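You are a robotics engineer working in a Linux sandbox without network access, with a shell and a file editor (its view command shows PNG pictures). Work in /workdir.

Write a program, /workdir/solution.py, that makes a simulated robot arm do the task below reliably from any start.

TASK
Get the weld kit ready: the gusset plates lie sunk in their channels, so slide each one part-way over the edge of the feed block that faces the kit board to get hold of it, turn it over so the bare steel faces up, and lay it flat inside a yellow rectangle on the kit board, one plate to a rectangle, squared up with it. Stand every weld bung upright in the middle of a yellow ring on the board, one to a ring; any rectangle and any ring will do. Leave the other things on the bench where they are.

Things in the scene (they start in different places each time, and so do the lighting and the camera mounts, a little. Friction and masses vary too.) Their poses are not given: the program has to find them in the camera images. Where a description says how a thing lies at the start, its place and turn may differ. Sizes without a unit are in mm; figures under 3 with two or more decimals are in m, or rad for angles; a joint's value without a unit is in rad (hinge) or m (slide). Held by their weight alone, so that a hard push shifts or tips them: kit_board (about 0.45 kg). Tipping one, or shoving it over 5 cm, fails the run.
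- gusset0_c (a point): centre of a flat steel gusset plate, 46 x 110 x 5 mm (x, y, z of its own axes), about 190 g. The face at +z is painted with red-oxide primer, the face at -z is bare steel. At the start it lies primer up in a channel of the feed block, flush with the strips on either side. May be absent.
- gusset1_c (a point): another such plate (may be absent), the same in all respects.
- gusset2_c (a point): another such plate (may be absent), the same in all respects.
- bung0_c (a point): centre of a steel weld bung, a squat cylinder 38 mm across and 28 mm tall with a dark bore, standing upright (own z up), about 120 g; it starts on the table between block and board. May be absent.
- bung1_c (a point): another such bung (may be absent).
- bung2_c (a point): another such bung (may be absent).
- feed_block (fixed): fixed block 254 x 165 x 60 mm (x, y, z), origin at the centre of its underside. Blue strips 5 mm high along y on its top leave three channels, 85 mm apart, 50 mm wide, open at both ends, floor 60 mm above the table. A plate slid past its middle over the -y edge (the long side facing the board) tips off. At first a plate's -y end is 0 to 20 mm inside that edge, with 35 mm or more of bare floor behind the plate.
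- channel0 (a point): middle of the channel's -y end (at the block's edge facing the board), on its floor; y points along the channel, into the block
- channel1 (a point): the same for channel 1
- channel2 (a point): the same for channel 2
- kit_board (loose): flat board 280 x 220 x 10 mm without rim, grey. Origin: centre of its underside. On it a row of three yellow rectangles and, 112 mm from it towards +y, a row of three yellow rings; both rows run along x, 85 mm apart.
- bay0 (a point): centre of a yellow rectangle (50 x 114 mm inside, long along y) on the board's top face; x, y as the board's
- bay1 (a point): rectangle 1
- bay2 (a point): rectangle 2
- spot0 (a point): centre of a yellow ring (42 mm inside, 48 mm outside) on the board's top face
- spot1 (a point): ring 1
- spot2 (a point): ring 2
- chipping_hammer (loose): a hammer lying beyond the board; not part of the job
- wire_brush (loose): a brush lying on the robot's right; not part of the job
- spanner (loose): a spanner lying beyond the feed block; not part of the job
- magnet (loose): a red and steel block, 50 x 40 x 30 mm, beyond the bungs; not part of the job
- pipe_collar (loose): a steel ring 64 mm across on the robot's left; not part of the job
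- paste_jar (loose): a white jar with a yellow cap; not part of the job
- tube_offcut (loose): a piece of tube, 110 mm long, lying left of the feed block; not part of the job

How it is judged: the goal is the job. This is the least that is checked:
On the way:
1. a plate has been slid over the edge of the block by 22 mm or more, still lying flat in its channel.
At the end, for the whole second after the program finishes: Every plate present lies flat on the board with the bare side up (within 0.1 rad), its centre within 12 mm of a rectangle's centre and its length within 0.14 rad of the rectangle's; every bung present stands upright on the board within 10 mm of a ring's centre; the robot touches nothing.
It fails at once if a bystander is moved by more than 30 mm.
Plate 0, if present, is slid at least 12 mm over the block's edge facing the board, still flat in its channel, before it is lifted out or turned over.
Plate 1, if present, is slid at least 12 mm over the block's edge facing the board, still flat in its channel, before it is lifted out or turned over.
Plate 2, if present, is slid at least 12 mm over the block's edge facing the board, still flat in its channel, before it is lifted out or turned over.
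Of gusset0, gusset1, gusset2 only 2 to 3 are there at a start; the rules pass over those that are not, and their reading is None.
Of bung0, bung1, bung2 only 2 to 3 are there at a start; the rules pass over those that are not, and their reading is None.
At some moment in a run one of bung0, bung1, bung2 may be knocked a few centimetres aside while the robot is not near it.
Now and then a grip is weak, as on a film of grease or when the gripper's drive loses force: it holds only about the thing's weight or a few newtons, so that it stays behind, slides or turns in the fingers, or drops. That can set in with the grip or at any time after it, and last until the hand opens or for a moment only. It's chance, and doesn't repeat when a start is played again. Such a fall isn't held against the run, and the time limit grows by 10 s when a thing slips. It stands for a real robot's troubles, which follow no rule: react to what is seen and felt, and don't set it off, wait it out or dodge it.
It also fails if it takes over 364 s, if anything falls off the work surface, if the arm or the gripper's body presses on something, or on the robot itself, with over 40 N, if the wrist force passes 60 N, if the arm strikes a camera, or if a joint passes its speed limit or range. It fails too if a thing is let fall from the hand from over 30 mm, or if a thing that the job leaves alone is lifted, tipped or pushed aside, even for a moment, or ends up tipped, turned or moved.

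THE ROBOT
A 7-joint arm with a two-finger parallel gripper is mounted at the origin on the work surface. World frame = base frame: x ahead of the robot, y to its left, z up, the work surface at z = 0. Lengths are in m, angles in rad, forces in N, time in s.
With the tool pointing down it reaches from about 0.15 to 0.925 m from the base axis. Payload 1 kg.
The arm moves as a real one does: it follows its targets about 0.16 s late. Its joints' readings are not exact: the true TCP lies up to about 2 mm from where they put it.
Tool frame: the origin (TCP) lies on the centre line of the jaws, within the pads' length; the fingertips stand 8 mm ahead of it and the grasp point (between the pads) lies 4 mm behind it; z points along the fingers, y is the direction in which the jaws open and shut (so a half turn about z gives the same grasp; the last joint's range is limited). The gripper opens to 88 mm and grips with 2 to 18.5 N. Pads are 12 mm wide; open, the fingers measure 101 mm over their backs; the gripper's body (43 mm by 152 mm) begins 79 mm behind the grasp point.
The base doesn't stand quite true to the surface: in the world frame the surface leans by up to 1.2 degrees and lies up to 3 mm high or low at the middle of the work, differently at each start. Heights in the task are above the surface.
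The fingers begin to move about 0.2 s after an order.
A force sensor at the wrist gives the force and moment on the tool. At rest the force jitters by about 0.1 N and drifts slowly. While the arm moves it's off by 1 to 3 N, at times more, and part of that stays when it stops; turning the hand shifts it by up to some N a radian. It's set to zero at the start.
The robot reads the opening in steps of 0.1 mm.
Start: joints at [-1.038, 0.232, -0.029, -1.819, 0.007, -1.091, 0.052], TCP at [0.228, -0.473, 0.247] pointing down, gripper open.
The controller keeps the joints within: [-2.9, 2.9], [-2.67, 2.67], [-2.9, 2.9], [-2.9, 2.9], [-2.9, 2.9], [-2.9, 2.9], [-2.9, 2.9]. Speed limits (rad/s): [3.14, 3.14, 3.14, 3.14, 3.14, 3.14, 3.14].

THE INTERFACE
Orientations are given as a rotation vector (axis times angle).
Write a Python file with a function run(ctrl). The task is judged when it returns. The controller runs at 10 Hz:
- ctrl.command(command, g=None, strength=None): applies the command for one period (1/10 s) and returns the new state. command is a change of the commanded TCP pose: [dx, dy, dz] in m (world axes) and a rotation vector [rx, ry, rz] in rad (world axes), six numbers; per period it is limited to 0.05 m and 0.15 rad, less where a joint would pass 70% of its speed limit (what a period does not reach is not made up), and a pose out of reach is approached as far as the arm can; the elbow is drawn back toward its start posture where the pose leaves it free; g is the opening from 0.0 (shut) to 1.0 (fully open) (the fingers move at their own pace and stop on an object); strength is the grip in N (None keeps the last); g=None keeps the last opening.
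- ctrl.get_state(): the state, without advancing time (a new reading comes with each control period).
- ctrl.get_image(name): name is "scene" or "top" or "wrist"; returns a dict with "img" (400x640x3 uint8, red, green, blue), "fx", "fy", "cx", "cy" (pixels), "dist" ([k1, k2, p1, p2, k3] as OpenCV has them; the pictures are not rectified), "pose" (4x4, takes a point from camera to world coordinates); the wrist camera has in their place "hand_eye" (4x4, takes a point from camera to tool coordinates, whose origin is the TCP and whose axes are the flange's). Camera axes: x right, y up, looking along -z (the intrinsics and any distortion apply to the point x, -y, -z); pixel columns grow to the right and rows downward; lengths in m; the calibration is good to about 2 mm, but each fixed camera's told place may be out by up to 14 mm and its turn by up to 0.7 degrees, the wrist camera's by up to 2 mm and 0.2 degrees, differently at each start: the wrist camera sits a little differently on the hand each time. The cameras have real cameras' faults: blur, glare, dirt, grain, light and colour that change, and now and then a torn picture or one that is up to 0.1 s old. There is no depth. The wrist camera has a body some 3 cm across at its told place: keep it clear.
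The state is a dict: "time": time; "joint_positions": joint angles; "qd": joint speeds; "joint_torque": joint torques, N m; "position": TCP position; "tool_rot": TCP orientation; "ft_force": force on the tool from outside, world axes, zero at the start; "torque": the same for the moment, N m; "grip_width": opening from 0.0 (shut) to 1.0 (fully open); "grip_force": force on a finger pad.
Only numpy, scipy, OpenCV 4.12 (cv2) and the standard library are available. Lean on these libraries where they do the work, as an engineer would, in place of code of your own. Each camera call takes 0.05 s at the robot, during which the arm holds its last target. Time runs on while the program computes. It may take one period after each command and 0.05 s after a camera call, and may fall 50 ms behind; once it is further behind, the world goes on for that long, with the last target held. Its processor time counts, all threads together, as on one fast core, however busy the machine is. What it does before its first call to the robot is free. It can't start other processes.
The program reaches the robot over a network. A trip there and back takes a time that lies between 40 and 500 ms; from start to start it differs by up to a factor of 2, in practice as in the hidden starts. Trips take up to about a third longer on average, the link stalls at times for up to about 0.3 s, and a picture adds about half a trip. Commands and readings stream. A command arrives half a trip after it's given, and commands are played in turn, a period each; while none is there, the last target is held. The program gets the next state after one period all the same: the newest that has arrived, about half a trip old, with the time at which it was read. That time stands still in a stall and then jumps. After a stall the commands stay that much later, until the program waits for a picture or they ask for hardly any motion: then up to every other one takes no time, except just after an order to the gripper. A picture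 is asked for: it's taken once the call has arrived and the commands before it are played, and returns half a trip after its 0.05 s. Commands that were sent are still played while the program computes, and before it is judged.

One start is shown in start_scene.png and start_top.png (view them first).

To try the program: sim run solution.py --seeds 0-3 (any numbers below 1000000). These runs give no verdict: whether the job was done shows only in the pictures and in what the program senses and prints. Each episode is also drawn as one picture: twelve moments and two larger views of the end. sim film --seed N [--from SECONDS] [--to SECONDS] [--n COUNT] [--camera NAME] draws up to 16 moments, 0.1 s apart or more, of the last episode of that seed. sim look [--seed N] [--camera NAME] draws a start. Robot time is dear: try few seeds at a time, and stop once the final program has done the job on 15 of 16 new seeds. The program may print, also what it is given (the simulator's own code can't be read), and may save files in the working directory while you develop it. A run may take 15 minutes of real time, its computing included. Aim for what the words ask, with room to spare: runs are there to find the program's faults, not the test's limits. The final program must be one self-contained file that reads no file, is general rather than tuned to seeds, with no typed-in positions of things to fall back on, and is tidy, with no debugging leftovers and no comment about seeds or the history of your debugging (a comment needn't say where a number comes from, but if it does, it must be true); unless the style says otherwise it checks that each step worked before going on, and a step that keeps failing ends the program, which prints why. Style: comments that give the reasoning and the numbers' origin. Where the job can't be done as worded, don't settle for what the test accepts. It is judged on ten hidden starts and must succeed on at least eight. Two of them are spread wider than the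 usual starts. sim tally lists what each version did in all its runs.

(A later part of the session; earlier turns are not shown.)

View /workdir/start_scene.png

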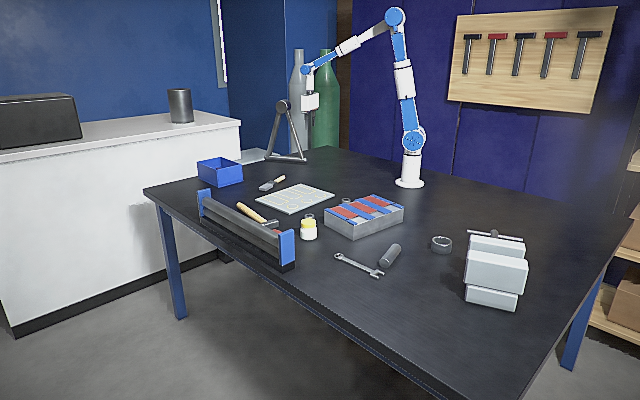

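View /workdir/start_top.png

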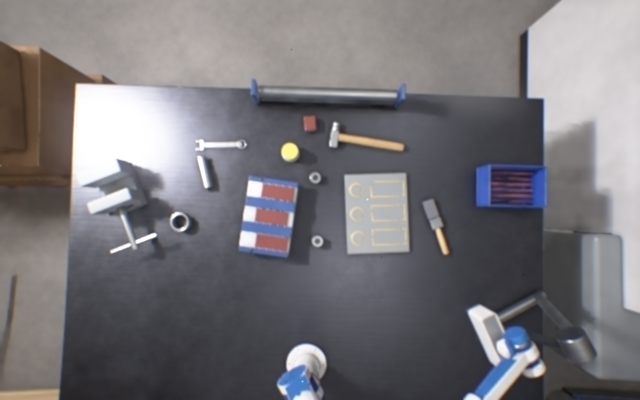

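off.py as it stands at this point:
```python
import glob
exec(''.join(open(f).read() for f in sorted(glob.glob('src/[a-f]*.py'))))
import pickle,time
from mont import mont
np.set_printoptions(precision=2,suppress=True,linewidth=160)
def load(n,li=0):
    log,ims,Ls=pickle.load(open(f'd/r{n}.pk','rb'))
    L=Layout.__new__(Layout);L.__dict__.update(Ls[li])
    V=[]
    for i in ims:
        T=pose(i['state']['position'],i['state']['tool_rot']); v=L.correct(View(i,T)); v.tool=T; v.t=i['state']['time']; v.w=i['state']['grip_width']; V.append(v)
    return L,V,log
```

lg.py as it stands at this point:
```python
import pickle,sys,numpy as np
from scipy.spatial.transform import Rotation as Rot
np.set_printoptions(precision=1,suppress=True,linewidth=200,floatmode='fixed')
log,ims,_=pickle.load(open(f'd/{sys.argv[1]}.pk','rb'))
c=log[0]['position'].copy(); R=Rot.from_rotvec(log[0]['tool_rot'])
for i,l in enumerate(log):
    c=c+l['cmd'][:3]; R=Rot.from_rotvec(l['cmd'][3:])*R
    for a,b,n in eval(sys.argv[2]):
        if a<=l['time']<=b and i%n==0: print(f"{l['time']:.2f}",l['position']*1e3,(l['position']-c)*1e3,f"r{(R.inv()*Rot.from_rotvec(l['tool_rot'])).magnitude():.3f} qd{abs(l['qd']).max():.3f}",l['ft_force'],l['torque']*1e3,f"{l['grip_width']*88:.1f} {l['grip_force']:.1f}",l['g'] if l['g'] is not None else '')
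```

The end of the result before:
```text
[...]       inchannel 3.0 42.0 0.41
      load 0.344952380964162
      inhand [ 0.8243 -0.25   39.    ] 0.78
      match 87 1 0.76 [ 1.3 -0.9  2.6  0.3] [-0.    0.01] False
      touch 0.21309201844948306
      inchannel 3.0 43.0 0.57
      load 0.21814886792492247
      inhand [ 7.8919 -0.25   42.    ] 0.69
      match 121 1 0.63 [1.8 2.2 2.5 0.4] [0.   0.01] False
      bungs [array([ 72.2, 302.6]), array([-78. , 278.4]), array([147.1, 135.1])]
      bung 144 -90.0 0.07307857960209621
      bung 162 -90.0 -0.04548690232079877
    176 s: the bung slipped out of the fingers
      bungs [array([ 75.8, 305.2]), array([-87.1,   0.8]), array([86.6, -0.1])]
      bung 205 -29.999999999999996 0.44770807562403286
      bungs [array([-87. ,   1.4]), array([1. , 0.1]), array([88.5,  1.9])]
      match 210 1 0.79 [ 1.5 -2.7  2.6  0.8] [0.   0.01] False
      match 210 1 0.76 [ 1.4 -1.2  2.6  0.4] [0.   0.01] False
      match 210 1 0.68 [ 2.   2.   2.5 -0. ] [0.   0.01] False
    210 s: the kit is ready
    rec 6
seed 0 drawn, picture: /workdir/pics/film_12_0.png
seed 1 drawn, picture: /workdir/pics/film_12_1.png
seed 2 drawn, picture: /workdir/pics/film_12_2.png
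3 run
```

```bash
cd /workdir; cat > t4.py <<'E'
from off import *
L,V,log=load(6,-1)
sel=[v for v in V if v.on_wrist and (25<v.t<55 or 95<v.t<122 or 165<v.t<178 or v.t>206)]
mont([cv2.putText(v.img.astype(np.uint8),f"{v.t:.1f}",(5,20),0,.6,(0,255,0),2) for v in sel])
E
python3 t4.py; python3 lg.py r6 '[(31,36,3),(168,177,3)]'
```

View /workdir/d/m.png

```text
31.25 [476.0  96.5  62.2] [ 0.2 -0.5  0.4] r0.001 qd0.001 [-0.4 -0.2  0.1] [-308.0   18.2  -13.2] 62.0 0.0 
31.58 [475.9  96.6  62.2] [ 0.1 -0.4  0.4] r0.001 qd0.002 [-0.9 -0.5 -0.1] [-342.2   42.7    9.0] 45.7 18.4 
31.88 [475.9  96.6  62.2] [ 0.1 -0.3  0.4] r0.001 qd0.001 [-0.4  0.0 -0.3] [-380.8   27.5    8.6] 45.7 18.4 
32.17 [475.9  96.7  62.2] [ 0.1 -0.3  0.4] r0.001 qd0.001 [-0.6 -0.1 -0.5] [-393.5   33.3  -46.2] 45.7 18.4 
32.47 [475.8  96.8  62.2] [ 0.1 -0.1 -8.5] r0.002 qd0.001 [-0.5 -0.1 -1.0] [-454.0   45.7  -26.7] 45.7 18.4 
32.78 [475.7  96.7  62.8] [ -0.1  -0.2 -11.0] r0.003 qd0.048 [-0.2 -0.1 -1.4] [-567.4   54.4    4.3] 45.7 18.4 
33.08 [476.2  96.3  73.1] [ 0.4 -0.6 -0.7] r0.001 qd0.034 [-0.6 -0.2 -1.2] [-601.8   42.7  -10.6] 45.7 18.4 
33.35 [475.9  96.6  74.1] [ 0.2 -0.3  0.3] r0.001 qd0.002 [-0.4 -0.2 -1.4] [-622.1   44.8  -18.5] 45.7 18.4 
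33.64 [475.9  96.4  74.1] [ 0.8  3.3 -6.5] r0.028 qd0.001 [-0.4  0.3 -1.5] [-614.8   57.7   -4.5] 45.7 18.4 
33.98 [475.8  96.4  74.2] [  6.4  32.1 -58.6] r0.235 qd0.033 [-0.4 -0.5 -1.7] [-636.1   48.8   -3.2] 45.7 18.4 
34.27 [472.4  82.4  98.8] [  5.1  26.3 -40.8] r0.185 qd0.715 [ 2.3 -0.4 -1.7] [-613.5   25.4  -20.0] 45.7 18.4 
34.56 [468.1  62.6 137.7] [ 7.5 28.2 -1.2] r0.148 qd0.221 [-1.4  1.2 -1.1] [-492.7   31.4   -7.8] 45.7 18.4 
34.88 [464.4  48.2 138.7] [14.8 49.7  0.7] r0.258 qd0.282 [-1.1  0.1 -0.9] [-488.7   31.5  -15.3] 45.7 18.4 
35.17 [456.1  21.5 138.1] [20.8 69.3  1.4] r0.357 qd0.516 [-0.6  0.8 -2.8] [-430.5   32.9   -0.2] 45.7 18.4 
35.48 [444.6 -20.1 137.6] [25.5 80.0  2.3] r0.413 qd0.772 [-1.0  0.6 -1.3] [-314.2   17.6   -7.0] 45.7 18.4 
35.77 [429.9 -66.1 136.3] [27.5 88.3  2.4] r0.455 qd1.003 [-0.3 -0.2 -2.0] [-181.2   -0.3    9.3] 45.7 18.4 
168.12 [546.2  78.8 103.0] [-14.0  -0.5  21.3] r0.405 qd0.821 [-0.6  1.1 -0.2] [-27.5   0.7   0.3] 52.0 0.0 
168.45 [556.2  78.5  87.8] [-8.7 -0.7 13.1] r0.250 qd0.716 [ 0.2  0.4 -0.3] [-4.2 10.8  8.4] 52.0 0.0 
168.74 [562.6  78.3  78.0] [-2.6 -0.8  3.8] r0.072 qd0.428 [0.0 0.7 1.0] [-9.6 -9.7  0.4] 52.0 0.0 
169.06 [565.3  79.0  74.6] [ 0.1 -0.2  0.5] r0.003 qd0.071 [-0.4  0.4  0.3] [-14.8  14.7  12.2] 52.0 0.0 
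169.32 [565.4  78.6  74.6] [ 0.2 -0.6  2.5] r0.001 qd0.067 [-0.3  0.2  0.0] [-20.1  -1.8  12.8] 52.0 0.0 
169.65 [565.5  78.7  74.5] [ 0.2 -0.5 25.3] r0.001 qd0.059 [-0.3  0.5  0.1] [ 4.2 -2.9 -2.5] 52.0 0.0 
169.92 [566.9  79.0  66.3] [ 1.7 -0.2 44.6] r0.004 qd0.132 [1.0 0.4 0.4] [-15.2   0.4  24.2] 52.0 0.0 
170.19 [565.7  78.8  41.4] [ 0.5 -0.4 27.3] r0.001 qd0.186 [ 0.7  0.0 -0.5] [-3.8  5.9  8.8] 52.0 0.0 
170.55 [565.2  78.7  16.5] [-0.0 -0.5  2.3] r0.001 qd0.051 [-0.3  0.8  0.0] [ -1.7  -0.3 -11.0] 52.0 0.0 
170.84 [564.7  78.6  14.4] [-0.6 -0.6  0.3] r0.001 qd0.032 [-0.3  0.2 -0.4] [-6.0 -0.5 11.9] 52.0 0.0 
171.11 [565.0  78.6  14.4] [-0.2 -0.6  0.3] r0.001 qd0.029 [-0.0  0.4  0.1] [ 2.5 -3.5 -0.9] 52.0 0.0 
171.45 [565.4  78.7  14.5] [ 0.1 -0.5  0.4] r0.001 qd0.026 [-0.1  0.2  0.1] [-12.7   6.0   7.6] 52.0 0.0 
171.71 [565.4  78.7  14.5] [ 0.1 -0.5  0.4] r0.001 qd0.024 [-0.2  0.2 -0.1] [ 4.0 22.6  8.3] 37.5 18.5 
172.05 [565.4  78.7  14.5] [ 0.1 -0.5  0.4] r0.001 qd0.021 [-0.2  0.3  0.2] [-0.2 34.7  4.5] 37.5 18.5 
172.28 [565.4  78.7  14.5] [  0.2  -0.5 -26.7] r0.001 qd0.019 [-0.6  0.5  0.1] [ 15.0  36.9 -10.2] 37.5 18.5 
172.63 [564.2  78.5  20.7] [ -0.2   1.7 -35.2] r0.009 qd0.159 [-0.4 -0.2 -1.5] [-10.9   2.0  13.0] 37.5 18.5 
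172.93 [566.5  78.8  52.2] [14.1 32.7 -3.7] r0.119 qd0.107 [0.0 0.1 0.7] [-1.6  2.6 17.8] 3.2 0.0 
173.24 [560.9  67.0  56.4] [30.3 76.7  0.5] r0.276 qd0.119 [-0.4  0.5  0.9] [ 3.6 -3.7  9.6] 0.4 0.0 
173.56 [542.6  19.6  56.3] [38.2 96.5  0.4] r0.352 qd0.206 [ 1.4  0.7 -0.8] [-11.3  13.4  -6.2] 0.4 0.0 
173.82 [522.0 -34.0  56.4] [ 42.9 107.9   0.4] r0.394 qd0.250 [0.9 1.2 0.3] [ 7.6  8.7 12.1] 0.4 0.0 
174.15 [ 493.0 -108.6   56.3] [33.0 82.3  0.4] r0.301 qd0.303 [1.8 0.6 0.6] [-20.0  -1.9  -3.2] 0.4 0.0 
174.43 [ 471.9 -163.0   57.2] [19.4 47.2  1.2] r0.174 qd0.276 [-0.6  0.7  0.9] [-25.7  10.1   4.0] 0.4 0.0 
174.72 [ 455.5 -201.2   56.2] [3.0 9.1 0.2] r0.034 qd0.156 [ 0.5 -0.3 -0.2] [-23.5   3.7  10.9] 0.4 0.0 
175.02 [ 452.2 -211.2   55.9] [-0.3 -0.9 -0.1] r0.001 qd0.070 [ 0.2  0.7 -0.0] [ 0.6  5.9 -9.5] 0.4 0.0 
175.32 [ 453.1 -210.8   56.2] [ 0.6 -0.6  0.3] r0.001 qd0.056 [-0.0  0.4  0.1] [-6.3 10.1  5.3] 0.4 0.0 
176.19 [ 452.7 -210.7   56.3] [  0.2  -0.5 -37.9] r0.001 qd0.002 [-0.1  0.4 -0.2] [-5.2  9.5 -4.5] 0.4 0.0 
176.48 [ 451.1 -210.3   72.4] [ -1.4  -0.0 -42.6] r0.003 qd0.301 [-0.9 -0.1  0.2] [-7.4  4.0  5.9] 0.4 0.0 1.0
176.78 [ 452.9 -211.3  109.1] [ 0.0  4.3 -7.9] r0.064 qd0.161 [-0.5  0.0 -0.3] [-4.4  6.6 -7.8] 0.4 0.0
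```

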